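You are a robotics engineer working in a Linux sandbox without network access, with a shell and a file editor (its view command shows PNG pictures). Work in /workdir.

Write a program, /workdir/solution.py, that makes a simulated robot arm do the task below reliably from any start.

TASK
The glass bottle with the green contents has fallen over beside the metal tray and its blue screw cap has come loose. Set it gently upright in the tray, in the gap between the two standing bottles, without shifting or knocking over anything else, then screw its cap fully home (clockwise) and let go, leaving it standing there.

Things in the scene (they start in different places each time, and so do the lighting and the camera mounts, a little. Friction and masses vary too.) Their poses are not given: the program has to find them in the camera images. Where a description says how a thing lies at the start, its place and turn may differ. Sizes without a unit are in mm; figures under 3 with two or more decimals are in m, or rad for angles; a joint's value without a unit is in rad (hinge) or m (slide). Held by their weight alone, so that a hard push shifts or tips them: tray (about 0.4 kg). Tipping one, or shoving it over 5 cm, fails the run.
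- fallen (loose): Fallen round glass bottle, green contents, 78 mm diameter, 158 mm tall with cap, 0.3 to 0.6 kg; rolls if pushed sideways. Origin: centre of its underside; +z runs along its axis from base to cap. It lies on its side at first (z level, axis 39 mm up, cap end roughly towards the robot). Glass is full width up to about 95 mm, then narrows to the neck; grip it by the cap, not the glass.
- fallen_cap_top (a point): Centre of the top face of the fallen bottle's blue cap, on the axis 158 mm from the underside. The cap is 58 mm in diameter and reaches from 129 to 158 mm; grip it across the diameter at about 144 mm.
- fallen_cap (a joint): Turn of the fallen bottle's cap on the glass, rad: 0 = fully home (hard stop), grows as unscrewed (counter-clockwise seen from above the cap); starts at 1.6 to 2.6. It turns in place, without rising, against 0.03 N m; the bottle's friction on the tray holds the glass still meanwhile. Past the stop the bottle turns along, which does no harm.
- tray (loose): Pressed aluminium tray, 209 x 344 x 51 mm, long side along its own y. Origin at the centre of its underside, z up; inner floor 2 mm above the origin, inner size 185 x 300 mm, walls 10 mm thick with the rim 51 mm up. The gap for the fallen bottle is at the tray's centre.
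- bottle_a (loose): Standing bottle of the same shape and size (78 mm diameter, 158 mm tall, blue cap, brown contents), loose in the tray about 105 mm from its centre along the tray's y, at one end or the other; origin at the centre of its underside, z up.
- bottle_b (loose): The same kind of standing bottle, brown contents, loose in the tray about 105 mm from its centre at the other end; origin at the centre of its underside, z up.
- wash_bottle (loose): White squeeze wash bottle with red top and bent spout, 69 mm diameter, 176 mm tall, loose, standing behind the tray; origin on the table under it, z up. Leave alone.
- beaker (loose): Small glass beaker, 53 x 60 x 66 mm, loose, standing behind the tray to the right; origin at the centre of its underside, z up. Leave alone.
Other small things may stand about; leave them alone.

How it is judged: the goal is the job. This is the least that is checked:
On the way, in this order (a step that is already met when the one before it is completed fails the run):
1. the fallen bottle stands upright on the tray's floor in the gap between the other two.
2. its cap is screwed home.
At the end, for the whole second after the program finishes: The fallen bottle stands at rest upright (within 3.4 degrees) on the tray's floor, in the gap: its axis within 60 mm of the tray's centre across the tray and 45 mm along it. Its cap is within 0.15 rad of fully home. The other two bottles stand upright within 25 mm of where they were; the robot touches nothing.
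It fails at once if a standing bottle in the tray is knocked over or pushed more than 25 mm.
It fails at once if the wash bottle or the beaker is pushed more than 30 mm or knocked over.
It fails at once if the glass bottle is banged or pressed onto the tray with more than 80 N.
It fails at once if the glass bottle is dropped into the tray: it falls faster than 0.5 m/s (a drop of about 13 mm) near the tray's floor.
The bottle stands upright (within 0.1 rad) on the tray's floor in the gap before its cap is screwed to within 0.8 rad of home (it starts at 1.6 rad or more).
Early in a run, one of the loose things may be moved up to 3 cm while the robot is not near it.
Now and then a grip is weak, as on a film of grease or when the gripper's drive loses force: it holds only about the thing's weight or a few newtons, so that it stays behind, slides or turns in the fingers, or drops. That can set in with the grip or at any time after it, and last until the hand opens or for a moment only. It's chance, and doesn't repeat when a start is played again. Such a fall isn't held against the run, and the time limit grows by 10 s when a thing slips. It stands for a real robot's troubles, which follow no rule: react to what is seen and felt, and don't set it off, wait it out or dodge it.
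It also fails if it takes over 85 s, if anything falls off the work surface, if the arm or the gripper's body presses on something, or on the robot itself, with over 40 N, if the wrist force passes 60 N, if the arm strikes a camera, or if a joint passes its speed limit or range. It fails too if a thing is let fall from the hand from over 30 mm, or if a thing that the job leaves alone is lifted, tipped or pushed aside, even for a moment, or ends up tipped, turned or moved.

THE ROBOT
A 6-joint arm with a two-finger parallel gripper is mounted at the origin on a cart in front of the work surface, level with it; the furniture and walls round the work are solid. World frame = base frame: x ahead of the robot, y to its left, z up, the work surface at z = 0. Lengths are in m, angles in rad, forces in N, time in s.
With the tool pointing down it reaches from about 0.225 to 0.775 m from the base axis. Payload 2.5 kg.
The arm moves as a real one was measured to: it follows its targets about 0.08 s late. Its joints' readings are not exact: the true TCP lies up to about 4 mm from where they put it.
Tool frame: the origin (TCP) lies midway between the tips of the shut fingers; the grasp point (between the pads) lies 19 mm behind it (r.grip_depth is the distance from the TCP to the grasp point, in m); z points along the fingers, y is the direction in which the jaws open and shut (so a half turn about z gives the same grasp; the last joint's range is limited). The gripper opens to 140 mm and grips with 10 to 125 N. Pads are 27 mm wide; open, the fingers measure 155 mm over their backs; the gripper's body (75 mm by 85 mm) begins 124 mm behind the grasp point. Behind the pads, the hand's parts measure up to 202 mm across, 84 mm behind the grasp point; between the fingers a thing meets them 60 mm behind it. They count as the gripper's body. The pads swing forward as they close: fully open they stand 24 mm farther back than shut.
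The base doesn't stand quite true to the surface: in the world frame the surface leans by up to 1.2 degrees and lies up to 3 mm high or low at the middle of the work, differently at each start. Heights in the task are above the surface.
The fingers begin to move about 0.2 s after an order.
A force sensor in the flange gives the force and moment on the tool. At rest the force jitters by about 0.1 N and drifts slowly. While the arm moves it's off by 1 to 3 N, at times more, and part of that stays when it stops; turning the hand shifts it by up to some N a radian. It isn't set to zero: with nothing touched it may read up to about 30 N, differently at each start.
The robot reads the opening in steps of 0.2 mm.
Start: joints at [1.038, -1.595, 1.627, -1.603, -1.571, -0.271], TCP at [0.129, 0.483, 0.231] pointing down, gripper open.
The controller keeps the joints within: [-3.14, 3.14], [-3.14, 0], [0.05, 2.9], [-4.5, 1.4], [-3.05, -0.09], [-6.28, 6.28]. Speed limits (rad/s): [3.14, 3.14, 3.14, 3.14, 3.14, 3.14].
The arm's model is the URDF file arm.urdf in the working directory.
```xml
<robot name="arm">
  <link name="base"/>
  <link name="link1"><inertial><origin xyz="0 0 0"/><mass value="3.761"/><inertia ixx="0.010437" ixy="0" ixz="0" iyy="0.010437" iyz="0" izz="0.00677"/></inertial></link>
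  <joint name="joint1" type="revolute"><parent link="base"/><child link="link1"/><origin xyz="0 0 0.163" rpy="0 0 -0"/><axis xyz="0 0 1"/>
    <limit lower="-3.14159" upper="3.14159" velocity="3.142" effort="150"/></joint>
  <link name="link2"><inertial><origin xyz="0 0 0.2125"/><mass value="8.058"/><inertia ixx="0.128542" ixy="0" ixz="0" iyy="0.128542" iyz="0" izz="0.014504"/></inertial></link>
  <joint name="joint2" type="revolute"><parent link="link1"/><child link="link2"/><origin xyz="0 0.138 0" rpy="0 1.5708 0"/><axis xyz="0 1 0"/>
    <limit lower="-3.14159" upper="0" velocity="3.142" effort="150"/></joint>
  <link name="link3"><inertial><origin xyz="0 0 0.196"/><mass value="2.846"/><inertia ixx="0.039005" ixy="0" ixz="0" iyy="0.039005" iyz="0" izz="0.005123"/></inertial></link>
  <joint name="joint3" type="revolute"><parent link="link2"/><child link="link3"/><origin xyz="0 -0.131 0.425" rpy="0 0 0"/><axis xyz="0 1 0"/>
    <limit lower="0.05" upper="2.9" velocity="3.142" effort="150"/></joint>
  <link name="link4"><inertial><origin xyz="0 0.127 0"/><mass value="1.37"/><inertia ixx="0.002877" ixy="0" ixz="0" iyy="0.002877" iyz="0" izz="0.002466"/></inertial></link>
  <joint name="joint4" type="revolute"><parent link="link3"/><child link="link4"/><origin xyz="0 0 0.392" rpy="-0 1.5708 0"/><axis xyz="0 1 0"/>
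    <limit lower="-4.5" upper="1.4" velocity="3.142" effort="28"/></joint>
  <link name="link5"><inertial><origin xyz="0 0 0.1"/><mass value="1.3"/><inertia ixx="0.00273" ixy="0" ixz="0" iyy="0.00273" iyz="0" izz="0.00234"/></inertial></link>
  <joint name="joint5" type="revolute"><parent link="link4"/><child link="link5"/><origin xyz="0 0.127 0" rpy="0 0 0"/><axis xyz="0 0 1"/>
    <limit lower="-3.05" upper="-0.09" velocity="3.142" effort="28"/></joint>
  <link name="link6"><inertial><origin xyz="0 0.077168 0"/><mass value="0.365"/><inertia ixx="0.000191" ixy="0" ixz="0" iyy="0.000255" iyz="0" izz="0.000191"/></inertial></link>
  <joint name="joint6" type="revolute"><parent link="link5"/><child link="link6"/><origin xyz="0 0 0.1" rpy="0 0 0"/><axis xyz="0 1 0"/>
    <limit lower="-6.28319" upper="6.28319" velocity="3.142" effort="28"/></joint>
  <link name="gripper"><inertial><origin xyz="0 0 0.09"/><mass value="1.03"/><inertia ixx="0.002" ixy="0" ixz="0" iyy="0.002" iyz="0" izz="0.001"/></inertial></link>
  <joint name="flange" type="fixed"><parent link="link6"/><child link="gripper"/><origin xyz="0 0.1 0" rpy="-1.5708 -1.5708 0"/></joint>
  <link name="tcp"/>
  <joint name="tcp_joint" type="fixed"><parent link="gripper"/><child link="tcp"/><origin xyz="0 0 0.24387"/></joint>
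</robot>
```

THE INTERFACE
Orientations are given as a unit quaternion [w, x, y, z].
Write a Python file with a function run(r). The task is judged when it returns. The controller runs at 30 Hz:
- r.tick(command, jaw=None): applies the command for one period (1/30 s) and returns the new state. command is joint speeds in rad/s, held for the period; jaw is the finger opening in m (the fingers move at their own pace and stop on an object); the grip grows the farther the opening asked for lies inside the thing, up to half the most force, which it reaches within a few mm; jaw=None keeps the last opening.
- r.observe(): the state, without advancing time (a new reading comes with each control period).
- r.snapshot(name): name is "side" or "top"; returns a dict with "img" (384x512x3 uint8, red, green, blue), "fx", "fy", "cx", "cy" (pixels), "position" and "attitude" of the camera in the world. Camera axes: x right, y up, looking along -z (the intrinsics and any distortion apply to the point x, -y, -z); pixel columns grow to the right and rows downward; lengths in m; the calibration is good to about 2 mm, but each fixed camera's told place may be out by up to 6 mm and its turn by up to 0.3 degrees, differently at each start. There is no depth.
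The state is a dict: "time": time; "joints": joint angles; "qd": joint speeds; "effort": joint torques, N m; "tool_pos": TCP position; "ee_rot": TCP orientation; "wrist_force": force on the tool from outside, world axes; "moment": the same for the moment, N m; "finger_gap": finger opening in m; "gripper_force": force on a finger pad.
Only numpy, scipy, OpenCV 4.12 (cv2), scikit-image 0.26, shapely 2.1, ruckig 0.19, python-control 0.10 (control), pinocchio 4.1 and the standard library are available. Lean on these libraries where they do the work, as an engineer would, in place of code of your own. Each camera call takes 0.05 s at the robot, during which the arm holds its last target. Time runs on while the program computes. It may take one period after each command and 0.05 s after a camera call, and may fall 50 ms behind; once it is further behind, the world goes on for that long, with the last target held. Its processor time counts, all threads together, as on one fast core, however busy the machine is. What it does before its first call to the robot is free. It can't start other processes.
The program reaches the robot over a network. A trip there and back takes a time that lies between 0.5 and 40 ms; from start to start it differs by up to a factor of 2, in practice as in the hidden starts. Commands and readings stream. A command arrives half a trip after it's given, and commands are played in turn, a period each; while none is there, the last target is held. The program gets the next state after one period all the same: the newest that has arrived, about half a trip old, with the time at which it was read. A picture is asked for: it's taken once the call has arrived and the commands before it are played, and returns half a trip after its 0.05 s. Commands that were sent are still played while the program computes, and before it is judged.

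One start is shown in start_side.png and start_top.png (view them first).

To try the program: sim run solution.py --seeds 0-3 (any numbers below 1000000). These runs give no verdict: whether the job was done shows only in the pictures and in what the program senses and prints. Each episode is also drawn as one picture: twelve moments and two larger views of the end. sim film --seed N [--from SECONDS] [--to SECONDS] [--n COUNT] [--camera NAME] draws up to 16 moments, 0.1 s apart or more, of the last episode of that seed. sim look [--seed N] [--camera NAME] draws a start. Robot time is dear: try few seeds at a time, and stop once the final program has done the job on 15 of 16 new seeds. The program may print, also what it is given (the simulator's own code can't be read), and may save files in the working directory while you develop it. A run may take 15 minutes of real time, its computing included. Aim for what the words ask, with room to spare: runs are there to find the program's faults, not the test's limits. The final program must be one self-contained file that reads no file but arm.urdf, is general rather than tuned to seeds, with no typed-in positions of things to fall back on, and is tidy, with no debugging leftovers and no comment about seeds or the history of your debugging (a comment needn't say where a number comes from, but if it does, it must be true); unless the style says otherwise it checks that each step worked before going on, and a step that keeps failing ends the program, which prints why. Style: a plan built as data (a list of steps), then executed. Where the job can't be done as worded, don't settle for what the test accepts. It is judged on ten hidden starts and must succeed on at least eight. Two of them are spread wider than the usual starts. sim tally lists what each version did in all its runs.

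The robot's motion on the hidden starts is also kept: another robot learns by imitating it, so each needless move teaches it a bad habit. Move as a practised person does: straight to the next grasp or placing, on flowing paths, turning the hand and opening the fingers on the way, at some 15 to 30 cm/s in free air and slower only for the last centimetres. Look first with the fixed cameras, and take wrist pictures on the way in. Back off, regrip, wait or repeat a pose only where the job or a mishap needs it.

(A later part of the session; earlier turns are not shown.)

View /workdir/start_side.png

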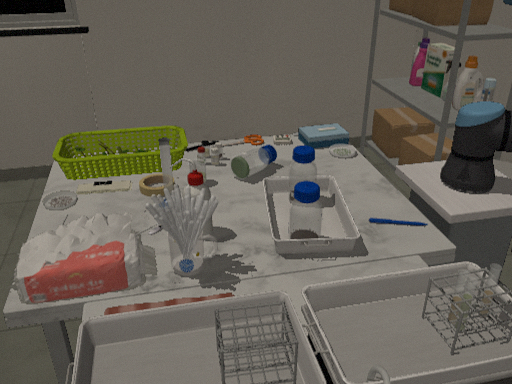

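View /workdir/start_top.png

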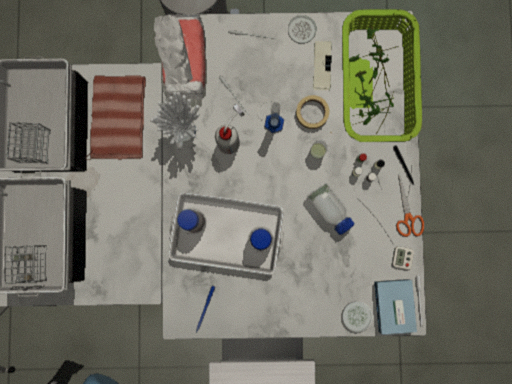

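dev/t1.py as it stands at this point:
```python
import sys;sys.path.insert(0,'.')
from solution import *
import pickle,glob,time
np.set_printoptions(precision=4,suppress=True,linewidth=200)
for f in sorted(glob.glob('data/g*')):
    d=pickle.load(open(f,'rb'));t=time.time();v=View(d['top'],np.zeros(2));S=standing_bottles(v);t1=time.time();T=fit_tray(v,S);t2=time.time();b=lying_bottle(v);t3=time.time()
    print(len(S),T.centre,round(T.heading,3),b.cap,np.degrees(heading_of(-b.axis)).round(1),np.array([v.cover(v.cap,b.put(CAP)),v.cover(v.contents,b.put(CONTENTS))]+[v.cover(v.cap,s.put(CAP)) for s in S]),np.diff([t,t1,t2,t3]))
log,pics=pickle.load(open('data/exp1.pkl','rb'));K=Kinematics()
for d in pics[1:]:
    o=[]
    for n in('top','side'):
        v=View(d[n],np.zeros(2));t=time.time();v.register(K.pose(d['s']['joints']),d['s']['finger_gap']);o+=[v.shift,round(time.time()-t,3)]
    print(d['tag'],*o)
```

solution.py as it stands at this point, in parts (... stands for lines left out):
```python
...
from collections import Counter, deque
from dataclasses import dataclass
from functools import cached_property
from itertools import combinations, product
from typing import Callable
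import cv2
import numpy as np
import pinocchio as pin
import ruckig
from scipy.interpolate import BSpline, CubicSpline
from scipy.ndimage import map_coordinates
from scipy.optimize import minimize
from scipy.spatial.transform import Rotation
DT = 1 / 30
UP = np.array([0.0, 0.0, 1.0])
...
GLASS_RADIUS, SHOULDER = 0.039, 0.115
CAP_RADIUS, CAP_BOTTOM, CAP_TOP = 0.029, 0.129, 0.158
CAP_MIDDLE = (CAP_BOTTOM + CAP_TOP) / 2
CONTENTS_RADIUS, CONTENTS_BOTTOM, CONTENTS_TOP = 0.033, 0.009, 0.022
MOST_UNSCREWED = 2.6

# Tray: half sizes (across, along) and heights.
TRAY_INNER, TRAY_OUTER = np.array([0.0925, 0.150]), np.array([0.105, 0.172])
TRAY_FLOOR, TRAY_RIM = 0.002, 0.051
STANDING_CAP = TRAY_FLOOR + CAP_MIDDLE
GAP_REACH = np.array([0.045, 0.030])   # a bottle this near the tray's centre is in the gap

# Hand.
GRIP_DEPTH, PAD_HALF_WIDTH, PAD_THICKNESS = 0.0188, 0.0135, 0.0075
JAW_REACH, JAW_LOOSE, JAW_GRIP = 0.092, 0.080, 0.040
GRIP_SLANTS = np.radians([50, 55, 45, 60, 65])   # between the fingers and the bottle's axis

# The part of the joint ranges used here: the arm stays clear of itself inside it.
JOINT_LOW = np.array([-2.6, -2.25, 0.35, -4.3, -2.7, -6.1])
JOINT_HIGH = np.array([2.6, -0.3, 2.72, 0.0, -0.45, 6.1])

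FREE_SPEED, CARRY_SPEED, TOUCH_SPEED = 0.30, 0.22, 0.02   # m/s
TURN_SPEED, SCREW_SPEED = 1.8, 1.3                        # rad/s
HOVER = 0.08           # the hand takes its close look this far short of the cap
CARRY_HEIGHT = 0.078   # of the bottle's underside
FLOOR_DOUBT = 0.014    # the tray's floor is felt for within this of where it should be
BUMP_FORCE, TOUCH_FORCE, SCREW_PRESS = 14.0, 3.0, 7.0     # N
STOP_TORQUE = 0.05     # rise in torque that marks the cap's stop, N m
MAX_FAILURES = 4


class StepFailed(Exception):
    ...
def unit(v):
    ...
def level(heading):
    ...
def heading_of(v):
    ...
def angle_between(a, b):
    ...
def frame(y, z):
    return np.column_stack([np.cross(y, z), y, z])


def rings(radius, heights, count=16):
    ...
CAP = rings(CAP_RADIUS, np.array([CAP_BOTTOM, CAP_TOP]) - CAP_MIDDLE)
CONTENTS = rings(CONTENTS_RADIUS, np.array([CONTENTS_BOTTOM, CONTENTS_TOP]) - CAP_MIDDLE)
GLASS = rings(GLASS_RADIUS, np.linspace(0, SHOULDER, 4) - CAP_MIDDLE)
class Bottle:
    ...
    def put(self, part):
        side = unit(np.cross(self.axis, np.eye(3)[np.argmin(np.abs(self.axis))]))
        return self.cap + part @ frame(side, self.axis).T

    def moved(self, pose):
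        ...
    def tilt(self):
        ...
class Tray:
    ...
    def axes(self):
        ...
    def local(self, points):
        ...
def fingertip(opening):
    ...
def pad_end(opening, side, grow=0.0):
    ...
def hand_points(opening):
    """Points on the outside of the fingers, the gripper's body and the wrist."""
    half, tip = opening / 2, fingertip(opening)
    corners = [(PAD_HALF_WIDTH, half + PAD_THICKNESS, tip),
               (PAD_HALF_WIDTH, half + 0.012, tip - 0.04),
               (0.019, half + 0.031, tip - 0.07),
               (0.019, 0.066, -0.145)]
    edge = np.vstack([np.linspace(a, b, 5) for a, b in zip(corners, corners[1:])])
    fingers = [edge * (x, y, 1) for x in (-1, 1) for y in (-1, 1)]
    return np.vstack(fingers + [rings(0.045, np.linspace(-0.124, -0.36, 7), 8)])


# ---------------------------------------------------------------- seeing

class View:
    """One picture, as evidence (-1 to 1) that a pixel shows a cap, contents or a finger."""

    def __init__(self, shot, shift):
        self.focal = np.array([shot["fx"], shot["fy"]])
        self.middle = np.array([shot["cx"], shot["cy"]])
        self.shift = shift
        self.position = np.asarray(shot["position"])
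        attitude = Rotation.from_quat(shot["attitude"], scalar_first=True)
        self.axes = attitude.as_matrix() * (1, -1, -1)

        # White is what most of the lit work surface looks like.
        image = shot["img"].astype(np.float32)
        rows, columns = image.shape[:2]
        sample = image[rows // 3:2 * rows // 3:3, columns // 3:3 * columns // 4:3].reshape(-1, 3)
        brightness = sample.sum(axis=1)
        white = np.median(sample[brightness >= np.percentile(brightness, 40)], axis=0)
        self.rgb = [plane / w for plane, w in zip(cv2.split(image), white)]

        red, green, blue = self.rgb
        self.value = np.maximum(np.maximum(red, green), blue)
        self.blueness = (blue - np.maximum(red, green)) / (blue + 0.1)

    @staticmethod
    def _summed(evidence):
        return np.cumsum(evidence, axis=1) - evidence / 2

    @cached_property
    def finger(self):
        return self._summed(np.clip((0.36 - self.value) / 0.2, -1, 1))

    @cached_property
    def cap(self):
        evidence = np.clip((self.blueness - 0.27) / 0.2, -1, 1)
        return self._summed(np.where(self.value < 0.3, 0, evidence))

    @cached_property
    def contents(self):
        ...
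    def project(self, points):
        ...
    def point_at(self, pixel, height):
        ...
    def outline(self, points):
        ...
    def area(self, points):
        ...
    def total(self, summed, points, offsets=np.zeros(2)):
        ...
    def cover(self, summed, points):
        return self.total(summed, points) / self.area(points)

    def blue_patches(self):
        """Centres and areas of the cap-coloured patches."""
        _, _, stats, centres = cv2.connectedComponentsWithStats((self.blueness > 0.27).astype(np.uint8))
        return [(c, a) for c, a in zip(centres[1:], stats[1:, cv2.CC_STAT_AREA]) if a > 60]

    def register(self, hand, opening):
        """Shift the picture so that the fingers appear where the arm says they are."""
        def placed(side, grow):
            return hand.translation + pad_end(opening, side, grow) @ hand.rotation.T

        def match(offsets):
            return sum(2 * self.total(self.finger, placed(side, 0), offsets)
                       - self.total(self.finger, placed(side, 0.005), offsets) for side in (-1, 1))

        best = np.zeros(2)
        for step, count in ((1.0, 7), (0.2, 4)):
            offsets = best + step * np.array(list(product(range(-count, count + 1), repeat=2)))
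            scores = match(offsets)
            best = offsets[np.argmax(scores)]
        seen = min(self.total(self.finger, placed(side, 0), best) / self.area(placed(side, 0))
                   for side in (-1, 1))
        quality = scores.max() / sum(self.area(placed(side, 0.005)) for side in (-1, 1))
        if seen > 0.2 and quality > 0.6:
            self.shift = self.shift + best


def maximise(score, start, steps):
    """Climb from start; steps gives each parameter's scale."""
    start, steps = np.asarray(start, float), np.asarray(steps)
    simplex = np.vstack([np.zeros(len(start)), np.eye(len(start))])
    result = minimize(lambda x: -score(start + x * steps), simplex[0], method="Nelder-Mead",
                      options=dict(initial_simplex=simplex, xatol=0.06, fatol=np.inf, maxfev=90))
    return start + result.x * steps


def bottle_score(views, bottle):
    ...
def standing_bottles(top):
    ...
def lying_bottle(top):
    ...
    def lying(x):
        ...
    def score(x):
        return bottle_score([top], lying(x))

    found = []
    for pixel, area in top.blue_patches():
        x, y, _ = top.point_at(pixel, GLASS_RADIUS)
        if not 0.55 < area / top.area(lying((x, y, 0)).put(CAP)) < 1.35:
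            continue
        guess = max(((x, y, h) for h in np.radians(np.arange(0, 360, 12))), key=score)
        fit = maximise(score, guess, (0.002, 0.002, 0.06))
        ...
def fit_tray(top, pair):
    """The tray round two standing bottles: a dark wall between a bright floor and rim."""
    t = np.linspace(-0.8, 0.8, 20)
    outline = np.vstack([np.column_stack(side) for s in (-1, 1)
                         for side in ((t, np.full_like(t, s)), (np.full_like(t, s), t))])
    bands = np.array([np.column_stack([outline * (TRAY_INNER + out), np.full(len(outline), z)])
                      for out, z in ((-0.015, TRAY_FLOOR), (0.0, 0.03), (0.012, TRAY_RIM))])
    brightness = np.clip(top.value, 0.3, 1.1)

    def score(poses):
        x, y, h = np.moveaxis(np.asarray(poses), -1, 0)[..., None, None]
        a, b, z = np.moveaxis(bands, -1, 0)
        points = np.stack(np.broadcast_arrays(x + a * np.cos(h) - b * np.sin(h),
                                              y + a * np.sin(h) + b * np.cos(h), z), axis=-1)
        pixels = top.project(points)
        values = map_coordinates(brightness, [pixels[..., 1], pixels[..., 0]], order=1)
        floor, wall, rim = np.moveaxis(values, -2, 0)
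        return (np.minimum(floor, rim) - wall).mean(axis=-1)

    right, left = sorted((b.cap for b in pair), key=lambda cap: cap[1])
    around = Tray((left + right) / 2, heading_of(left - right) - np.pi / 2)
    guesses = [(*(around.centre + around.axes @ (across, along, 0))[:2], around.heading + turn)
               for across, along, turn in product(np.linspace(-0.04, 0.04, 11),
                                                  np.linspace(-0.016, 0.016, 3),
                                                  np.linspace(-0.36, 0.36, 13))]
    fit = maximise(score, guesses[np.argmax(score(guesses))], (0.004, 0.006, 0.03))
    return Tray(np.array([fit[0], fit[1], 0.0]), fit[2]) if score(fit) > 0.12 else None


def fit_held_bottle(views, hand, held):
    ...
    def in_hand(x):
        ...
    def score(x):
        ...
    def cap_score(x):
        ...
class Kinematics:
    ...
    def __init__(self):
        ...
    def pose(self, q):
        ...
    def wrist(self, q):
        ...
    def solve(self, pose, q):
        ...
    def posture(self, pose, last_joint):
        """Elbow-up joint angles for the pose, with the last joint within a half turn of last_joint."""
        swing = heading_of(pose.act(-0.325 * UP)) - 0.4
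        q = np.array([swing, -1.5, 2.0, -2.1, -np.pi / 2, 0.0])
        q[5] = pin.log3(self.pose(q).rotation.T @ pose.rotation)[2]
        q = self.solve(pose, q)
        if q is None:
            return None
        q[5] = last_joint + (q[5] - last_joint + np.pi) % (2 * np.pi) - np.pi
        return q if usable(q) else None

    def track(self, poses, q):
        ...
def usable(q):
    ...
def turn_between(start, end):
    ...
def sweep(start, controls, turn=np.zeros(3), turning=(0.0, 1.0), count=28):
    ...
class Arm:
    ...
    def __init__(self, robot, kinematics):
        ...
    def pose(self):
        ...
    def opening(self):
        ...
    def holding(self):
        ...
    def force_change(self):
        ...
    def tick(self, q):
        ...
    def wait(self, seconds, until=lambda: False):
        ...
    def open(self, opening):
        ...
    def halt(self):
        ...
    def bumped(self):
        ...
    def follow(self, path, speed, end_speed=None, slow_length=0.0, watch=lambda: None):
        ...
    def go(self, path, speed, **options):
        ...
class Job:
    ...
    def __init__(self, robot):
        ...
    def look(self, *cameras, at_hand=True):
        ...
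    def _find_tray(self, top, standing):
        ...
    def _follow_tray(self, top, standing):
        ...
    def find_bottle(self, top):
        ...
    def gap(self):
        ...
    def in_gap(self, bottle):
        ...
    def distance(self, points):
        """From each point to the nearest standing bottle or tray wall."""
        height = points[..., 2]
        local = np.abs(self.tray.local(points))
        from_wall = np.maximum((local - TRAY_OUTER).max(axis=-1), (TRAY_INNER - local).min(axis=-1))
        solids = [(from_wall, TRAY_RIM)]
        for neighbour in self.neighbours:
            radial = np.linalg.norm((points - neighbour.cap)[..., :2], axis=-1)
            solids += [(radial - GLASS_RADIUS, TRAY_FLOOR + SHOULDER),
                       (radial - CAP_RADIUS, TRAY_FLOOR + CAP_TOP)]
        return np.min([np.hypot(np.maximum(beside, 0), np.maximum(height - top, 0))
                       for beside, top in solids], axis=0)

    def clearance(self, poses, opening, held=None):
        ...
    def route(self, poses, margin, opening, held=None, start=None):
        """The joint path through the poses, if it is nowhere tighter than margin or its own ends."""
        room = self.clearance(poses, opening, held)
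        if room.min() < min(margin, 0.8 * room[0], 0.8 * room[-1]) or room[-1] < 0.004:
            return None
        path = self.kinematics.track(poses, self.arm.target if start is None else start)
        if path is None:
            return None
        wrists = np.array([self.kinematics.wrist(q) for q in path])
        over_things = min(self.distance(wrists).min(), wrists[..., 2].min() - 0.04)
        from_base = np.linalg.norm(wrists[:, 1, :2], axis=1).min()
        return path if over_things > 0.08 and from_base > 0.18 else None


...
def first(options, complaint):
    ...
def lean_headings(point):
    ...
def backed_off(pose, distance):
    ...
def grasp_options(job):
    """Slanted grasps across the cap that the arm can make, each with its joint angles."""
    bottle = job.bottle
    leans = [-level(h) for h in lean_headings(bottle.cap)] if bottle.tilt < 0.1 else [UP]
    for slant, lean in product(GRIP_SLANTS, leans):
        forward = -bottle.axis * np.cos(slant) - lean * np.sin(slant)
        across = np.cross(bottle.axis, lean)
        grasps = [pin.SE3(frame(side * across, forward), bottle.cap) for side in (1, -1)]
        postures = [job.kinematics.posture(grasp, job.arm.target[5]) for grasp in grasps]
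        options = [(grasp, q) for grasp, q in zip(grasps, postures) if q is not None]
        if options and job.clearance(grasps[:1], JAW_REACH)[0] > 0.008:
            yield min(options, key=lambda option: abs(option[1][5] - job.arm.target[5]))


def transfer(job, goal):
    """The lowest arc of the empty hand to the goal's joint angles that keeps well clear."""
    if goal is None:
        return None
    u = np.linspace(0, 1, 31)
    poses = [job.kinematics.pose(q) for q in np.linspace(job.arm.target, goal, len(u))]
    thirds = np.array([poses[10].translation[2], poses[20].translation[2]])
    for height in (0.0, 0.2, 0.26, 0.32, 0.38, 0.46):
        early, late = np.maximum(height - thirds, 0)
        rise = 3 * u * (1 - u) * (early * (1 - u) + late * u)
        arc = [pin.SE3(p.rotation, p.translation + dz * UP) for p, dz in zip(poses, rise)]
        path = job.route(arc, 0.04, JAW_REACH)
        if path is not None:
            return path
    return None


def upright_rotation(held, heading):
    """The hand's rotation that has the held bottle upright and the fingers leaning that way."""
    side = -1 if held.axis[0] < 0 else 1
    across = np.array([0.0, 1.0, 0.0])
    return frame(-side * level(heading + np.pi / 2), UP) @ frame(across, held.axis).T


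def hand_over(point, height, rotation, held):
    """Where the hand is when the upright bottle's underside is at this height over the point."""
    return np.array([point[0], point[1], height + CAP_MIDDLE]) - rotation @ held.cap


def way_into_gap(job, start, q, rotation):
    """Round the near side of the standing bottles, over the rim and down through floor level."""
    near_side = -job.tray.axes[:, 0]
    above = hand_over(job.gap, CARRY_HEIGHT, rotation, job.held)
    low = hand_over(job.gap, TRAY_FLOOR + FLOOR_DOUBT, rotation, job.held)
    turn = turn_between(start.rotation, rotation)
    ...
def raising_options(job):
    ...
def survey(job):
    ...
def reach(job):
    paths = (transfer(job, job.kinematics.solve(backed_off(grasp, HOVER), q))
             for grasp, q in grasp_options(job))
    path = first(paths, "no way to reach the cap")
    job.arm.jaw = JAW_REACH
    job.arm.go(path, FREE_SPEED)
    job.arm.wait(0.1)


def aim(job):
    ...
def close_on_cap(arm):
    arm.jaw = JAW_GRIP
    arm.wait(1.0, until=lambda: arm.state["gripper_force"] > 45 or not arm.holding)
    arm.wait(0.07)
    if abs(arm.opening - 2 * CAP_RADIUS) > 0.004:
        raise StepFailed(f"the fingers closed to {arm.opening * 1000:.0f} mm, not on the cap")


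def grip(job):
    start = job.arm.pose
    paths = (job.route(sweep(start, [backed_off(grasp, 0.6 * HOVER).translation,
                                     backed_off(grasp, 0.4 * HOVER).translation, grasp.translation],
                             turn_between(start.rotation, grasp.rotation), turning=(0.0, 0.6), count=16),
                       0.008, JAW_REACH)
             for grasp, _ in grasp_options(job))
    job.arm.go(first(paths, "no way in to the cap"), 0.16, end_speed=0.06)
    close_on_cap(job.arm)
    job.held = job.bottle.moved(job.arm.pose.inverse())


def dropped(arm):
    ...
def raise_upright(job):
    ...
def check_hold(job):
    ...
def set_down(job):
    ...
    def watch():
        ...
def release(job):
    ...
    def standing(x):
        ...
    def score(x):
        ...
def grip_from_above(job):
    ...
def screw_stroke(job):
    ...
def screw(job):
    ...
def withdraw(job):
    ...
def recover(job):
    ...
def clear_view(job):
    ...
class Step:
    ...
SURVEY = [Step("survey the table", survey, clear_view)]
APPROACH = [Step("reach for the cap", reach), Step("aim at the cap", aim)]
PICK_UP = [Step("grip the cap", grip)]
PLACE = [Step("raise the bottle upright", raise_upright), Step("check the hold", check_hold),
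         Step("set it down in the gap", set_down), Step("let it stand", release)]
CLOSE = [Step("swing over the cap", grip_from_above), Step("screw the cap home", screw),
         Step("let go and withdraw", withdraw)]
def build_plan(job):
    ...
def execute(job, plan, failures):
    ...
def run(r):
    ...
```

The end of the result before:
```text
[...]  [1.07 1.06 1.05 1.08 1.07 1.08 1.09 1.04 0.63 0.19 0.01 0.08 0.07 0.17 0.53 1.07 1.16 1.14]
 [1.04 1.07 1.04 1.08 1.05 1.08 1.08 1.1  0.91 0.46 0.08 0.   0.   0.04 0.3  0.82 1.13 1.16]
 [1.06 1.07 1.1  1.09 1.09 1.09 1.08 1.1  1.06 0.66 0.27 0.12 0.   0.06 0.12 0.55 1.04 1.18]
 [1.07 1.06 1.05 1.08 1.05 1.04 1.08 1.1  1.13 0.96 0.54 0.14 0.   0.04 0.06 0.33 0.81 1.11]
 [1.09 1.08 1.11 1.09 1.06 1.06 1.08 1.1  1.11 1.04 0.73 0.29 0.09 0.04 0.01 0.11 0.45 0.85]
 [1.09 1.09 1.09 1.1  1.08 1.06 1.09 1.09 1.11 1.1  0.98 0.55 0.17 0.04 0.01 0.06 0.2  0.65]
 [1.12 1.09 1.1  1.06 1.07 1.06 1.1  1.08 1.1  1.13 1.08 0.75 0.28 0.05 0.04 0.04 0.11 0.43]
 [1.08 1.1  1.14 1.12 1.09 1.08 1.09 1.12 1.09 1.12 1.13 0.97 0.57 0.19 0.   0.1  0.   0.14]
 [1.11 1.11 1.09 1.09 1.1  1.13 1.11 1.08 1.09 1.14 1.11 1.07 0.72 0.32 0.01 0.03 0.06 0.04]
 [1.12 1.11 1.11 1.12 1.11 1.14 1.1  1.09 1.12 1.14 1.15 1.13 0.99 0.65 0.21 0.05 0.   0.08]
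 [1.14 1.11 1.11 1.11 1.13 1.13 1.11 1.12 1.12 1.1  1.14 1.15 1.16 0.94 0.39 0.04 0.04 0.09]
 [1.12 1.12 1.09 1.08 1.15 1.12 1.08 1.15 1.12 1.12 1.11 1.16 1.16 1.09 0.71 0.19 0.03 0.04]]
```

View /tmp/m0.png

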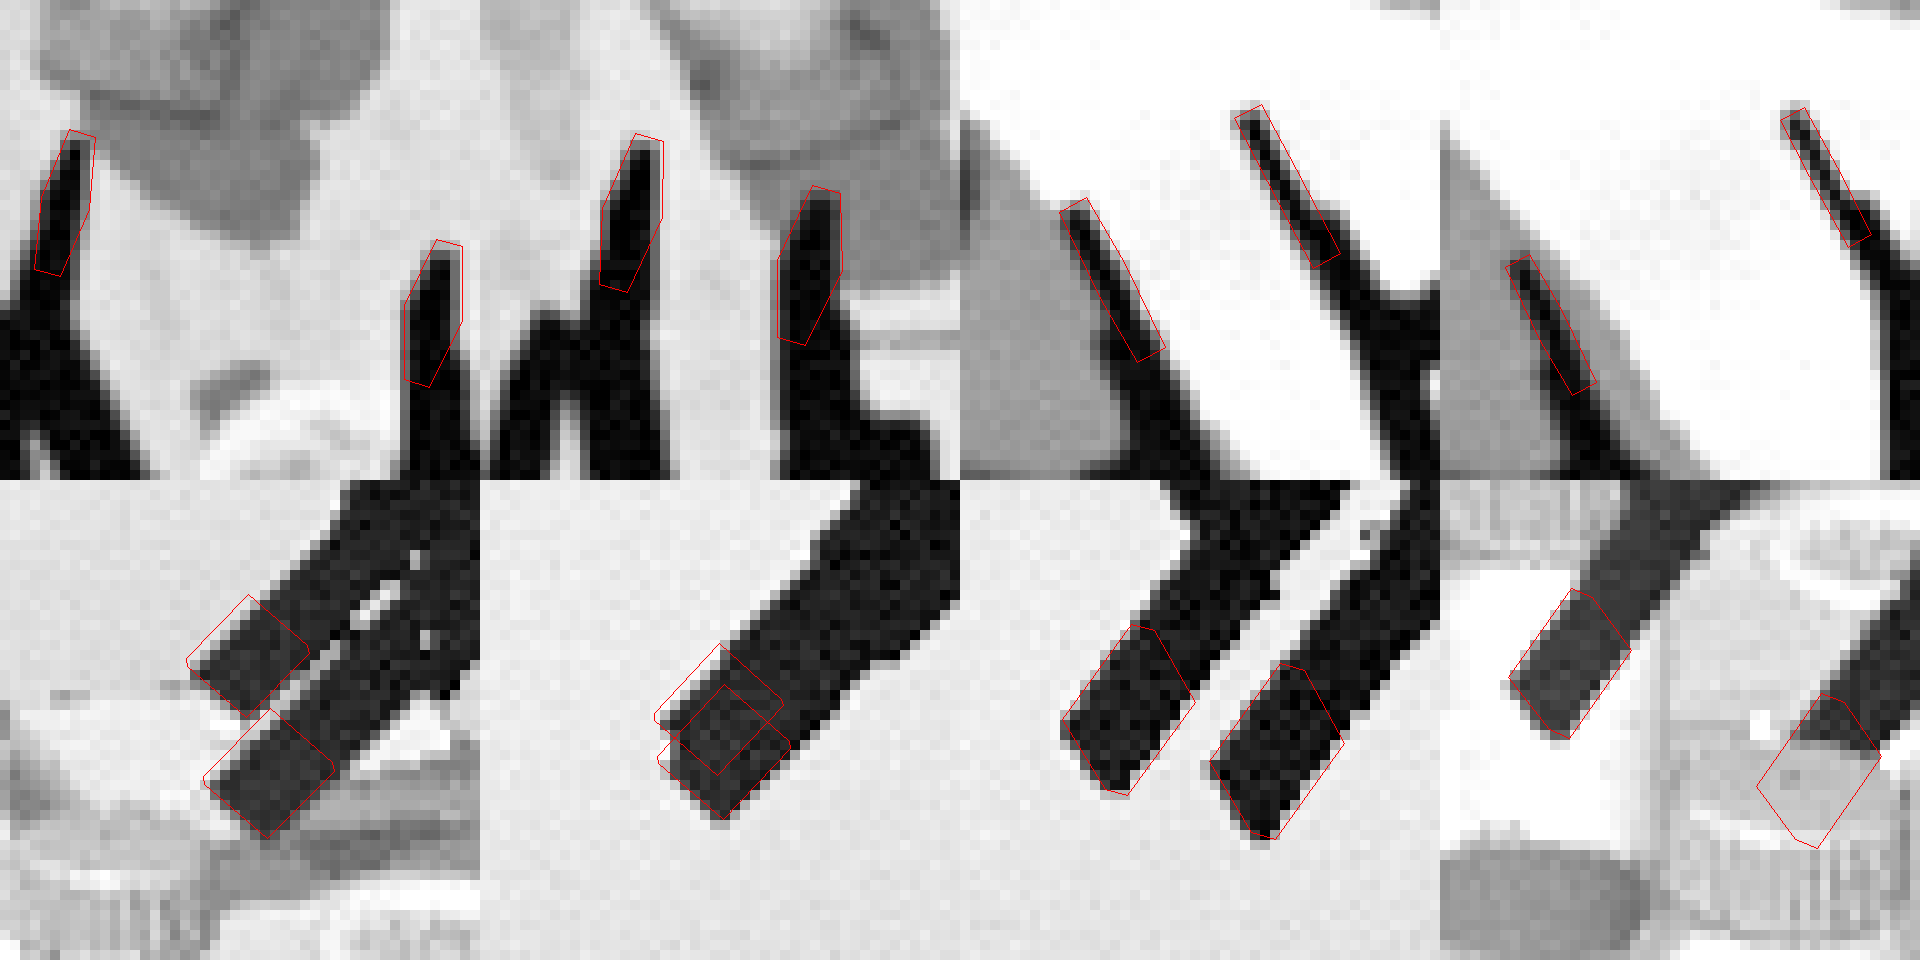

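```bash
cd /workdir; python - <<'E'
s=open('solution.py').read()
a=s.index('    def register(self');b=s.index('def maximise')
s=s[:a]+'''    def register(self, hand, opening):
        """Shift the picture so that the black fingertips appear where the arm says they are."""
        half, search, fine = 30, 8, 5
        middle = np.round(self.project(hand.translation))
        size = 2 * half + 1
        template = np.zeros((size * fine, size * fine), np.float32)
        for grow, weight in ((0.005, -1), (0.0, 1)):
            for side in (-1, 1):
                corners = self.outline(hand.translation + pad_end(opening, side, grow) @ hand.rotation.T)
                corners = (corners - middle + half) * fine + fine // 2
                cv2.fillConvexPoly(template, np.round(corners).astype(np.int32), weight)
        template = cv2.resize(template, (size, size), interpolation=cv2.INTER_AREA)

        patch = cv2.getRectSubPix(self.value, (size + 2 * search,) * 2, tuple(middle))
        edge = np.clip(cv2.dilate(patch, np.ones((5, 5))) / 2, 0.36, 0.55)
        match = cv2.matchTemplate(np.clip((edge - patch) / 0.2, -1, 1), template, cv2.TM_CCORR)
        match = cv2.resize(match / np.abs(template).sum(), None, fx=fine, fy=fine, interpolation=cv2.INTER_CUBIC)
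        _, quality, _, best = cv2.minMaxLoc(match)
        self.quality = quality
        if quality > 0.65:
            self.shift = self.shift + (np.array(best) - fine // 2) / fine - search


'''+s[b:]
a=s.index('    @cached_property\n    def finger');b=s.index('    @cached_property\n    def cap')
s=s[:a]+s[b:]
s=s.replace('''    return np.column_stack([np.cross(y, z), y, z])''','''    return np.array([pin.skew(y) @ z, y, z]).T''')
s=s.replace('''        side = unit(np.cross(self.axis, np.eye(3)[np.argmin(np.abs(self.axis))]))
        return self.cap + part @ frame(side, self.axis).T''','''        return self.cap + part @ pin.Quaternion.FromTwoVectors(UP, self.axis).matrix().T''')
s=s.replace('''        if not 0.55 < area / top.area(lying((x, y, 0)).put(CAP)) < 1.35:
            continue
''','''        cap = lying((x, y, 0)).put(CAP)
        if not 0.55 < area / top.area(cap) < 1.35 or top.cover(top.cap, cap) < -0.25:
            continue
''')
s=s.replace("np.arange(0, 360, 12))), key=score)\n","np.arange(0, 360, 15))), key=score)\n        if top.cover(top.contents, lying(guess).put(CONTENTS)) < 0:\n            continue\n")
s=s.replace("t = np.linspace(-0.8, 0.8, 20)","t = np.linspace(-0.8, 0.8, 8)")
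open('solution.py','w').write(s)
E
sed -i 's/o+=\[v.shift,/o+=[v.shift,round(v.quality,2),/' dev/t1.py; OMP_NUM_THREADS=1 python dev/t1.py
cat > dev/wrap.py <<'E'

# ---- dev logging
import pickle as _pk, time as _tm, os as _os
_run=run
class _R:
    def __init__(s,r): s.r=r;s.log=[];s.pics=[];s.tag='';s.hook=None
    def observe(s): return s.r.observe()
    def tick(s,c,jaw=None):
        if s.hook: jaw=s.hook(s,jaw)
        st=s.r.tick(c,jaw=jaw);s.log.append(dict(st,cmd=np.array(c),jaw=jaw,tag=s.tag));return st
    def snapshot(s,n):
        d=s.r.snapshot(n);s.pics.append(dict(d,name=n,tag=s.tag,s=s.r.observe(),n=len(s.log)));return d
def run(r):
    R=_R(r);notes=[]
    R.hook=globals().get('HOOK')
    np.set_printoptions(precision=4,suppress=True,linewidth=200)
    def wrap(st):
        def act(job):
            R.tag=st.name
            try: st.act(job)
            finally:
                b=job.held.moved(job.arm.pose) if job.held else job.bottle
                notes.append(dict(name=st.name,n=len(R.log),npic=len(R.pics),b=b and (b.cap.copy(),b.axis.copy()),shifts=dict(job.shifts),tray=job.tray and (job.tray.centre,job.tray.heading)))
                print(f"{job.arm.state['time']:5.1f} {st.name[:18]:18s}",b and b.cap,b and round(np.degrees(b.tilt),1),job.held and job.held.cap*1000,'gap',round(job.arm.opening*1000,1),job.shifts['top'],job.shifts['side'])
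                R.tag='after '+st.name
        return Step(st.name,act,st.remedy)
    for L in (SURVEY,APPROACH,PICK_UP,PLACE,CLOSE): L[:]=[wrap(s) for s in L]
    try:_run(R)
    finally:
        R.tag='end';R.snapshot('top');R.snapshot('side')
        f=f'data/r{_tm.time_ns()}.pkl';print(f);_pk.dump((R.log,R.pics,notes),open(f,'wb'))
E
cat > dev/go.sh <<'E'
cd /workdir; cat solution.py dev/wrap.py $2 > dev/logged.py; sim run dev/logged.py --seeds $1
E
cat > dev/t3.py <<'E'
import sys;sys.path.insert(0,'.')
from solution import *
import pickle,glob,time
np.set_printoptions(precision=2,suppress=True,linewidth=200)
class Fake:
    def __init__(s,d):s.d=d;s.q=d['s']['joints'].copy()
    def observe(s):return dict(s.d['s'],joints=s.q.copy())
    def snapshot(s,n):return s.d[n]
for f in sorted(glob.glob('data/g*')):
    d=pickle.load(open(f,'rb'));j=Job(Fake(d));survey(j);t=time.time()
    try:
        g,q=next(grasp_options(j));p=transfer(j,j.kinematics.solve(backed_off(g,HOVER),q));t1=time.time()
        zmax=max(j.kinematics.pose(x).translation[2] for x in p)
        j.arm.target=q;j.held=j.bottle.moved(g.inverse());p2=first(raising_options(j),'x');t2=time.time()
        S=j.kinematics.pose(p2[-1]);p3=way_into_gap(j,S,p2[-1],S.rotation)
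        print(np.degrees(angle_between(g.rotation[:,2],-j.bottle.axis)).round(),round(zmax,2),q,p2[-1],p3[-1],np.degrees(heading_of(S.rotation[:,2])).round(),np.array([t1-t,t2-t1]))
    except StepFailed as e:print('fail',e)
E
OMP_NUM_THREADS=1 python dev/t3.py
```

```text
2 [0.5244 0.0842 0.    ] -0.219 [ 0.4646 -0.245   0.039 ] 11.1 [0.7696 0.8443 0.9011 0.9414] [0.0218 0.0356 0.0659]
2 [0.6166 0.0683 0.    ] 0.191 [ 0.5168 -0.1728  0.039 ] -15.1 [0.8431 0.8712 0.9007 0.8906] [0.0119 0.0345 0.0537]
2 [0.565  0.0252 0.    ] 0.037 [ 0.53   -0.2283  0.039 ] -37.7 [0.772  0.6688 0.912  0.8991] [0.0137 0.041  0.0535]
2 [0.5704 0.0403 0.    ] -0.186 [ 0.4142 -0.2646  0.039 ] 21.7 [0.6634 0.7806 0.8914 0.9117] [0.0112 0.0319 0.0483]
2 [0.6443 0.0686 0.    ] -0.097 [ 0.5013 -0.2151  0.039 ] -27.6 [0.7358 0.6839 0.8685 0.8806] [0.0119 0.0342 0.0365]
2 [0.5536 0.1136 0.    ] -0.177 [ 0.4207 -0.2497  0.039 ] 30.4 [0.7379 0.8011 0.8869 0.9291] [0.0098 0.0372 0.0309]
2 [0.6563 0.0557 0.    ] -0.038 [ 0.5084 -0.1523  0.039 ] -38.2 [0.6604 0.7743 0.8116 0.8296] [0.0101 0.0224 0.0317]
2 [0.6472 0.0584 0.    ] -0.106 [ 0.4659 -0.3024  0.039 ] 8.4 [0.797  0.759  0.883  0.8938] [0.0088 0.0313 0.0556]
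2 [0.5708 0.186  0.    ] 0.121 [ 0.4964 -0.1078  0.039 ] -30.6 [0.7448 0.6894 0.8999 0.8454] [0.0075 0.0273 0.0456]
2 [ 0.64   -0.0133  0.    ] 0.121 [ 0.4044 -0.2079  0.039 ] -19.4 [0.8922 0.8425 0.879  0.877 ] [0.0133 0.0395 0.0549]
2 [0.555  0.1178 0.    ] -0.149 [ 0.4201 -0.2513  0.039 ] -48.8 [0.6781 0.8198 0.8168 0.8734] [0.0153 0.0285 0.0742]
2 [0.5298 0.1005 0.    ] -0.149 [ 0.5389 -0.2209  0.039 ] 3.5 [0.8389 0.7804 0.8966 0.9257] [0.0123 0.0374 0.047 ]
2 [0.4846 0.0623 0.    ] -0.206 [ 0.4225 -0.2573  0.039 ] -15.2 [0.8444 0.8236 0.8934 0.9172] [0.0107 0.0359 0.0487]
2 [0.5842 0.137  0.    ] -0.109 [ 0.4714 -0.1921  0.039 ] 1.6 [0.6971 0.7727 0.8775 0.7966] [0.0122 0.0323 0.039 ]
2 [0.5631 0.1177 0.    ] 0.167 [ 0.5442 -0.1373  0.039 ] -16.9 [0.7658 0.7913 0.9123 0.8982] [0.0125 0.0338 0.0658]
2 [ 0.5946 -0.0251  0.    ] -0.054 [ 0.4911 -0.3561  0.039 ] 3.3 [0.8574 0.7651 0.9029 0.8934] [0.0088 0.0303 0.0561]
2 [0.5958 0.1009 0.    ] -0.191 [ 0.4846 -0.1683  0.039 ] -24.4 [0.6002 0.6716 0.7928 0.8529] [0.0075 0.0277 0.035 ]
2 [0.5348 0.1065 0.    ] -0.063 [ 0.5237 -0.2537  0.039 ] 3.9 [0.6564 0.6571 0.8741 0.8039] [0.0108 0.0332 0.0364]
2 [0.4875 0.0227 0.    ] -0.183 [ 0.5104 -0.2922  0.039 ] 19.9 [0.7928 0.8042 0.9    0.911 ] [0.0084 0.035  0.0784]
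2 [0.5404 0.0622 0.    ] -0.195 [ 0.5006 -0.2835  0.039 ] -33.1 [0.7455 0.6818 0.8193 0.8973] [0.0103 0.0429 0.0619]
hover [1.4 3.8] 0.74 0.016 [-3.4 -1.4] 0.81 0.007
at [1.6 3.6] 0.72 0.007 [0. 0.] 0.22 0.006
closed [1.6 3.4] 0.67 0.007 [0. 0.] 0.16 0.008
lifted [1.6 3.6] 0.74 0.006 [-3.4 -1.4] 0.75 0.006
rolled [1.6 3.6] 0.72 0.006 [-3.4 -1.4] 0.82 0.008
over [1.6 3.4] 0.75 0.008 [-4.4 -1.8] 0.86 0.007
above [1.4 2.6] 0.74 0.007 [-4.2 -1.6] 0.79 0.007
touched [1.4 2.6] 0.73 0.007 [0. 0.] 0.65 0.007
opened [1.4 2.4] 0.71 0.007 [ 0.4 -8.4] 0.67 0.007
vertical [0. 0.] 0.39 0.007 [0. 0.] 0.56 0.008
closed2 [0. 0.] 0.46 0.007 [0. 0.] 0.59 0.007
screwed [0. 0.] 0.42 0.007 [0. 0.] 0.47 0.007
end [0. 0.] 0.39 0.007 [-4.6 -1.8] 0.82 0.008
50.0 0.28 [-1.19 -1.5   2.43 -2.66 -0.89 -1.32] [-1.27 -1.75  2.05 -1.55 -0.75  1.14] [-0.6  -1.82  2.5  -2.66 -0.78  2.12] 34.0 [0.03 0.06]
Traceback (most recent call last):
  File "/workdir/dev/t3.py", line 12, in <module>
    g,q=next(grasp_options(j));p=transfer(j,j.kinematics.solve(backed_off(g,HOVER),q));t1=time.time()
        ~~~~^^^^^^^^^^^^^^^^^^
StopIteration
```

```bash
cd /workdir; python - <<'E'
s=open('solution.py').read()
s=s.replace('''        q[5] = pin.log3(self.pose(q).rotation.T @ pose.rotation)[2]
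        q = self.solve(pose, q)
        if q is None:
            return None
''','''        twist = self.pose(q).rotation.T @ pose.rotation
        q[5] = np.arctan2(twist[1, 0] - twist[0, 1], twist[0, 0] + twist[1, 1])
        start = self.pose(q)
        for share in (0.35, 0.7, 1.0):
            q = self.solve(pin.SE3.Interpolate(start, pose, share), q)
            if q is None:
                return None
''')
s=s.replace("quality > 0.65","quality > 0.6")
open('solution.py','w').write(s)
E
OMP_NUM_THREADS=1 python dev/t3.py
```

```text
50.0 0.28 [-1.19 -1.5   2.43 -2.66 -0.89 -1.32] [-1.27 -1.75  2.05 -1.55 -0.75  1.14] [-0.6  -1.82  2.5  -2.66 -0.78  2.12] 34.0 [0.02 0.06]
Traceback (most recent call last):
  File "/workdir/dev/t3.py", line 12, in <module>
    g,q=next(grasp_options(j));p=transfer(j,j.kinematics.solve(backed_off(g,HOVER),q));t1=time.time()
        ~~~~^^^^^^^^^^^^^^^^^^
StopIteration
```

```bash
cd /workdir; python - <<'E'
s=open('solution.py').read()
def rep(a,b):
    global s
    assert a in s,a
    s=s.replace(a,b)
rep("np.array([0.105, 0.172])\n","np.array([0.105, 0.162])\nTRAY_HANDLES = np.array([0.045, 0.172])\n")
rep('''        from_wall = np.maximum((local - TRAY_OUTER).max(axis=-1), (TRAY_INNER - local).min(axis=-1))
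        solids = [(from_wall, TRAY_RIM)]
''','''        inside = (TRAY_INNER - local).min(axis=-1)
        solids = [(np.maximum(inside, np.linalg.norm(np.maximum(local - outer, 0), axis=-1)), TRAY_RIM)
                  for outer in (TRAY_OUTER, TRAY_HANDLES)]
''')
rep("JAW_REACH, JAW_LOOSE, JAW_GRIP = 0.092, 0.080, 0.040\n","JAW_WIDE, JAW_LOOSE, JAW_TIGHT, JAW_GRIP = 0.088, 0.078, 0.068, 0.040\n")
rep('''arm can make, each with its joint angles."""''','''arm can make: (pose, joint angles, opening)."""''')
a=s.index("    for slant, lean in product(GRIP");b=s.index("def transfer")
s=s[:a]+'''    for opening, slant, lean in product((JAW_WIDE, JAW_LOOSE, JAW_TIGHT), GRIP_SLANTS, leans):
        forward = -bottle.axis * np.cos(slant) - lean * np.sin(slant)
        across = np.cross(bottle.axis, lean)
        grasps = [pin.SE3(frame(side * across, forward), bottle.cap) for side in (1, -1)]
        if job.clearance(grasps[:1], opening)[0] < (opening / 2 - CAP_RADIUS) / 2:
            continue
        postures = [job.kinematics.posture(grasp, job.arm.target[5]) for grasp in grasps]
        options = [(grasp, q, opening) for grasp, q in zip(grasps, postures) if q is not None]
        if options:
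            yield min(options, key=lambda option: abs(option[1][5] - job.arm.target[5]))


'''+s[b:]
rep("room[-1] < 0.004","room[-1] < 0.002")
rep("for grasp, q in grasp_options(job))","for grasp, q, _ in grasp_options(job))")
a=s.index("def grip(job)");b=s.index("    close_on_cap(job.arm)\n    job.held")
s=s[:a]+'''def grip(job):
    path, job.arm.jaw = first(ways_in(job), "no way in to the cap")
    job.arm.go(path, 0.16, end_speed=0.06)
'''+s[b:]
rep("def upright_rotation",'''def ways_in(job):
    """Paths from near the cap to a grasp on it, along the fingers or from above: (path, opening)."""
    start = job.arm.pose
    for grasp, _, opening in grasp_options(job):
        for back in (-grasp.rotation[:, 2], UP):
            controls = [grasp.translation + share * HOVER * back for share in (0.6, 0.4, 0.0)]
            poses = sweep(start, controls, turn_between(start.rotation, grasp.rotation), (0.0, 0.6), 16)
            path = job.route(poses, 0.008, opening)
            if path is not None:
                yield path, opening


def upright_rotation''')
s=s.replace("JAW_REACH","JAW_WIDE")
open('solution.py','w').write(s)
E
sed -i 's/g,q=next/g,q,o=next/; s/print(np.degrees(angle/print(o,np.degrees(angle/' dev/t3.py; OMP_NUM_THREADS=1 python dev/t3.py
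```

```text
0.088 50.0 0.28 [-1.19 -1.5   2.43 -2.66 -0.89 -1.32] [-1.27 -1.75  2.05 -1.55 -0.75  1.14] [-0.6  -1.82  2.5  -2.66 -0.78  2.12] 34.0 [0.03 0.06]
0.088 50.0 0.25 [-0.77 -1.43  2.56 -3.34 -1.25 -0.4 ] [-1.07 -1.82  2.18 -1.88 -0.7   1.5 ] [-0.49 -1.53  2.29 -2.89 -0.85  2.32] 31.0 [0.03 0.03]
Traceback (most recent call last):
  File "/workdir/dev/t3.py", line 13, in <module>
    zmax=max(j.kinematics.pose(x).translation[2] for x in p)
                                                          ^
TypeError: 'NoneType' object is not iterable
```

```bash
cd /workdir; cat > dev/t4.py <<'E'
exec(open('dev/t3.py').read().split('for f in')[0])
d=pickle.load(open(sorted(glob.glob('data/g*'))[2],'rb'));j=Job(Fake(d));survey(j)
o=j.route
def route(poses,m,op,*a):
    print(j.clearance(poses,op)*100, j.kinematics.track(poses,j.arm.target) is not None);return o(poses,m,op,*a)
j.route=route
g,q,_=next(grasp_options(j));h=j.kinematics.solve(backed_off(g,HOVER),q);print(q,h);transfer(j,h)
print(j.kinematics.wrist(h))
E
python dev/t4.py
```

```text
[-0.63 -1.32  2.44 -3.38 -1.59  0.02] [-0.63 -1.63  2.51 -3.15 -1.59  0.02]
[24.71 23.78 22.87 21.99 21.12 20.29 19.47 18.69 17.93 17.19 16.49 14.98 12.05  8.97  5.9   2.91  0.19  0.    0.    0.3   0.    0.    0.18  0.    0.    0.99  0.    0.    0.    2.24  3.38] True
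[24.71 24.06 23.44 22.86 22.3  21.77 21.27 20.79 20.32 19.88 18.91 15.88 12.84  9.78  6.72  3.7   0.91  0.26  0.4   1.3   0.    0.    1.45  0.21  0.    1.99  0.21  0.    0.    2.32  3.38] True
[24.71 24.64 24.56 24.48 24.38 24.27 24.15 24.01 23.84 22.82 19.96 17.1  14.26 11.49  8.88  6.62  5.21  4.68  4.16  3.32  2.42  1.72  2.39  1.9   1.02  1.99  0.21  0.    0.32  2.49  3.38] True
[24.71 25.22 25.68 26.1  26.46 26.77 27.03 27.23 26.9  24.29 21.71 19.17 16.72 14.41 12.35 10.71  9.67  9.1   8.47  7.35  6.42  5.5   4.99  4.32  3.08  3.24  0.9   0.    0.5   2.67  3.38] True
[24.71 25.8  26.8  27.72 28.54 29.27 29.91 30.45 28.52 26.24 24.01 21.85 19.82 17.95 16.33 15.03 14.14 13.52 12.79 11.49 10.42  9.28  8.3   7.29  5.66  4.88  2.24  0.28  0.58  2.73  3.38] True
[24.71 26.57 28.3  29.88 31.32 32.61 33.75 33.   31.17 29.39 27.68 26.05 24.53 23.15 21.93 20.91 20.11 19.42 18.55 17.04 15.75 14.32 12.89 11.46  9.37  7.67  4.54  1.58  0.71  2.73  3.38] True
[array([ 0.19, -0.13,  0.29]), array([ 0.26, -0.02,  0.29])]
```

```bash
cd /workdir; python - <<'E'
s=open('solution.py').read()
def rep(a,b):
    global s
    assert a in s,a
    s=s.replace(a,b)
a=s.index("def transfer");b=s.index("def ways_in")
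s=s[:a]+'''def transfer(job, goal):
    """The lowest arc of the empty hand that keeps well clear and comes down on the goal's joint angles."""
    if goal is None:
        return None
    start = job.arm.target
    u = np.linspace(0, 1, 33)
    early, late = 3 * u * (1 - u)**2, 3 * u**2 * (1 - u)
    poses = [job.kinematics.pose(start + share * (goal - start)) for share in 0.4 * early + late + u**3]
    heights = np.array([pose.translation[2] for pose in poses])
    for cruise in (0.0, 0.24, 0.3, 0.36, 0.44):
        rise = early * max(cruise - heights[0], 0) + late * max(cruise - heights[-1], 0)
        arc = [pin.SE3(p.rotation, p.translation + dz * UP) for p, dz in zip(poses, rise)]
        path = job.route(arc, ROOM_TO_SPARE, JAW_WIDE)
        if path is not None:
            return path
    return None


def hover_postures(job):
    """Joint angles just short of a grasp, higher up where something stands near."""
    for grasp, q, _ in grasp_options(job):
        for rise in (0.0, 0.03, 0.06, 0.09, 0.12):
            hover = backed_off(grasp, HOVER)
            hover.translation = hover.translation + rise * UP
            if job.clearance([hover], JAW_WIDE)[0] > ROOM_TO_SPARE:
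                yield job.kinematics.solve(hover, q)
                break


'''+s[b:]
rep('''    paths = (transfer(job, job.kinematics.solve(backed_off(grasp, HOVER), q))
             for grasp, q, _ in grasp_options(job))
    path = first(paths, "no way to reach the cap")''','''    path = first((transfer(job, q) for q in hover_postures(job)), "no way to reach the cap")''')
rep("CARRY_HEIGHT = ","ROOM_TO_SPARE = 0.045  # until then, things may have moved and the camera is uncorrected\nCARRY_HEIGHT = ")
open('solution.py','w').write(s)
E
sed -i 's/p=transfer(j,j.kinematics.solve(backed_off(g,HOVER),q))/p=transfer(j,next(hover_postures(j)));j.arm.target=p[-1];pi,o=first(ways_in(j),"in")/' dev/t3.py; OMP_NUM_THREADS=1 python dev/t3.py
```

```text
0.088 50.0 0.27 [-1.19 -1.5   2.43 -2.66 -0.89 -1.32] [-1.27 -1.75  2.05 -1.55 -0.75  1.14] [-0.6  -1.82  2.5  -2.66 -0.78  2.12] 34.0 [0.05 0.06]
0.088 50.0 0.25 [-0.77 -1.43  2.56 -3.34 -1.25 -0.4 ] [-1.07 -1.82  2.18 -1.88 -0.7   1.5 ] [-0.49 -1.53  2.29 -2.89 -0.85  2.32] 31.0 [0.04 0.03]
0.088 50.0 0.28 [-0.63 -1.32  2.44 -3.38 -1.59  0.02] [-1.14 -1.74  2.12 -1.9  -0.7   1.5 ] [-0.64 -1.69  2.42 -2.78 -0.81  2.21] 28.0 [0.05 0.04]
0.088 50.0 0.25 [-1.33 -1.53  2.35 -2.28 -0.88 -1.76] [-1.39 -1.82  2.1  -1.48 -0.76  1.08] [-0.6  -1.67  2.41 -2.8  -0.81  2.23] 29.0 [0.04 0.03]
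0.088 50.0 0.25 [-0.77 -1.41  2.55 -3.39 -1.39 -0.22] [-1.13 -1.76  2.12 -1.81 -0.7   1.41] [-0.45 -1.46  2.22 -2.91 -0.87  2.36] 31.0 [0.04 0.05]
0.088 50.0 0.25 [-1.29 -1.49  2.28 -2.15 -0.9   1.24] [-1.35 -1.76  2.04 -1.4  -0.79 -2.16] [-0.49 -1.69  2.43 -2.78 -0.81 -0.93] 36.0 [0.03 0.11]
0.088 50.0 0.25 [-0.47 -1.39  2.53 -3.4  -1.7   0.15] [-1.04 -1.87  2.23 -1.96 -0.7   1.59] [-0.46 -1.43  2.2  -2.92 -0.88  2.38] 30.0 [0.04 0.03]
0.088 50.0 0.25 [-1.23 -1.42  2.34 -2.65 -0.89 -1.32] [-1.28 -1.65  1.98 -1.64 -0.73  1.22] [-0.47 -1.46  2.22 -2.91 -0.87  2.36] 30.0 [0.03 0.03]
0.088 50.0 0.25 [-0.44 -1.44  2.61 -3.43 -1.63  0.07] [-1.02 -1.85  2.16 -1.65 -0.72  1.27] [-0.31 -1.58  2.34 -2.86 -0.84  2.29] 43.0 [0.04 0.03]
Traceback (most recent call last):
  File "/workdir/dev/t3.py", line 12, in <module>
    g,q,o=next(grasp_options(j));p=transfer(j,next(hover_postures(j)));j.arm.target=p[-1];pi,o=first(ways_in(j),"in");t1=time.time()
                                                                                    ~^^^^
TypeError: 'NoneType' object is not subscriptable
```

```bash
cd /workdir; sed -i 's/p=transfer(j,next(hover_postures(j)))/p=first((transfer(j,x) for x in hover_postures(j)),"reach")/' dev/t3.py; OMP_NUM_THREADS=1 python dev/t3.py | tail -11; bash dev/go.sh 11
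```

```text
0.088 55.0 0.25 [-1.09 -1.75  2.72 -3.01 -1.17 -0.65] [-1.41 -1.99  2.28 -1.51 -0.65  1.15] [-0.62 -1.44  2.3  -3.06 -0.79  2.37] 24.0 [0.11 0.03]
0.088 50.0 0.27 [-0.79 -1.48  2.66 -3.45 -1.61  0.05] [-1.34 -1.75  2.03 -1.4  -0.8   0.96] [-0.47 -1.68  2.42 -2.79 -0.81  2.22] 37.0 [0.05 0.04]
0.088 50.0 0.27 [-0.95 -1.38  2.39 -3.   -0.99 -0.89] [-1.1  -1.65  2.02 -1.75 -0.71  1.34] [-0.55 -1.78  2.48 -2.7  -0.78  2.14] 36.0 [0.05 0.07]
0.088 50.0 0.25 [-1.21 -1.59  2.66 -3.1  -1.02 -0.81] [-1.39 -1.8   2.07 -1.43 -0.78  1.01] [-0.75 -2.    2.57 -2.43 -0.74  1.96] 32.0 [0.05 0.09]
0.088 50.0 0.25 [-1.07 -1.56  2.59 -2.97 -0.96 -0.98] [-1.17 -1.78  2.09 -1.56 -0.74  1.16] [-0.39 -1.58  2.34 -2.86 -0.84  2.29] 39.0 [0.05 0.03]
0.088 50.0 0.25 [-0.61 -1.38  2.51 -3.37 -1.37 -0.24] [-0.99 -1.78  2.14 -1.86 -0.7   1.47] [-0.46 -1.66  2.4  -2.81 -0.82  2.24] 37.0 [0.04 0.03]
0.088 50.0 0.27 [-1.21 -1.31  2.23 -2.73 -0.91 -1.18] [-1.3  -1.59  1.96 -1.8  -0.71  1.39] [-0.67 -1.6   2.36 -2.85 -0.83  2.28] 23.0 [0.06 0.04]
0.088 50.0 0.25 [-0.73 -1.47  2.64 -3.41 -1.38 -0.23] [-1.13 -1.86  2.17 -1.7  -0.71  1.33] [-0.45 -1.57  2.33 -2.86 -0.84  2.29] 34.0 [0.05 0.05]
0.088 50.0 0.27 [-1.03 -1.38  2.36 -2.92 -0.96 -0.99] [-1.15 -1.62  1.96 -1.67 -0.72  1.25] [-0.54 -1.76  2.47 -2.71 -0.79  2.16] 36.0 [0.06 0.03]
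0.088 50.0 0.27 [-1.14 -1.33  2.18 -2.49 -0.88 -1.46] [-1.24 -1.65  2.02 -1.76 -0.71  1.34] [-0.83 -2.    2.57 -2.43 -0.74  1.96] 28.0 [0.05 0.07]
0.088 50.0 0.26 [-0.85 -1.35  2.47 -3.37 -1.4  -0.21] [-1.23 -1.64  1.99 -1.68 -0.72  1.26] [-0.62 -1.77  2.47 -2.71 -0.79  2.16] 31.0 [0.05 0.08]
seed 11: ran (25.18 s, 0.21 s of it while the program computed)
  peaks (forces smoothed over 0.04 s; joint_speed as a share of its limit): {'wrist_N': 5.76, 'joint_speed': 0.53}
  printed:
      0.0 survey the table   [ 0.4225 -0.2573  0.039 ] 90.0 None gap 139.9 [0. 0.] [0. 0.]
      3.9 reach for the cap  [ 0.4225 -0.2573  0.039 ] 90.0 None gap 88.0 [0. 0.] [0. 0.]
      3.9 aim at the cap     [ 0.426  -0.2251  0.039 ] 90.0 None gap 88.0 [1.4 3.8] [0. 0.]
      5.5 grip the cap       [ 0.426  -0.2251  0.039 ] 90.0 [-0.      0.      0.0001] gap 54.8 [1.4 3.8] [0. 0.]
      7.5 raise the bottle u [ 0.4128 -0.1768  0.2215] 0.0 [-0.      0.      0.0001] gap 54.8 [1.4 3.8] [0. 0.]
      7.5 check the hold     [ 0.4159 -0.1749  0.199 ] 1.2 [14.8799  0.     17.2294] gap 54.8 [1.6 3.6] [ 1.  -8.4]
     12.4 set it down in the [0.4951 0.0666 0.1287] 0.0 [14.8799  0.     17.2294] gap 54.8 [1.6 3.6] [ 1.  -8.4]
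    12.4 s: could not set it down in the gap: the tray's floor was not felt
     13.6 raise the bottle u [0.4951 0.0666 0.2215] 0.0 [14.8799  0.     17.2294] gap 54.8 [1.6 3.6] [ 1.  -8.4]
     13.6 check the hold     [0.4982 0.0686 0.2135] 2.6 [18.4886  0.     25.2675] gap 54.8 [1.4 3. ] [  2.8 -12.8]
     16.2 set it down in the [0.4904 0.0663 0.1287] 0.0 [18.4886  0.     25.2675] gap 54.8 [1.4 3. ] [  2.8 -12.8]
    16.2 s: could not set it down in the gap: the tray's floor was not felt
     17.3 raise the bottle u [0.4904 0.0663 0.2215] 0.0 [18.4886  0.     25.2675] gap 54.8 [1.4 3. ] [  2.8 -12.8]
     17.3 check the hold     [0.4905 0.0664 0.2233] 1.8 [17.0809  0.     24.1234] gap 54.8 [1.  2.4] [  2.6 -13.2]
     20.0 set it down in the [0.4889 0.0653 0.1287] 0.0 [17.0809  0.     24.1234] gap 54.8 [1.  2.4] [  2.6 -13.2]
    20.0 s: could not set it down in the gap: the tray's floor was not felt
     21.1 raise the bottle u [0.4889 0.0653 0.2215] 0.0 [17.0809  0.     24.1234] gap 54.8 [1.  2.4] [  2.6 -13.2]
     21.1 check the hold     [0.4876 0.0644 0.2214] 5.2 [18.3124  0.     23.0774] gap 54.8 [0.8 2. ] [  2.  -12.6]
     23.8 set it down in the [0.4888 0.0645 0.1287] 0.0 [18.3124  0.     23.0774] gap 54.8 [0.8 2. ] [  2.  -12.6]
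    23.8 s: could not set it down in the gap: the tray's floor was not felt
    giving up: could not set it down in the gap in 4 tries
    data/r1799220956085922034.pkl
seed 11 drawn, picture: /workdir/pics/film_22_11.png
1 run
```

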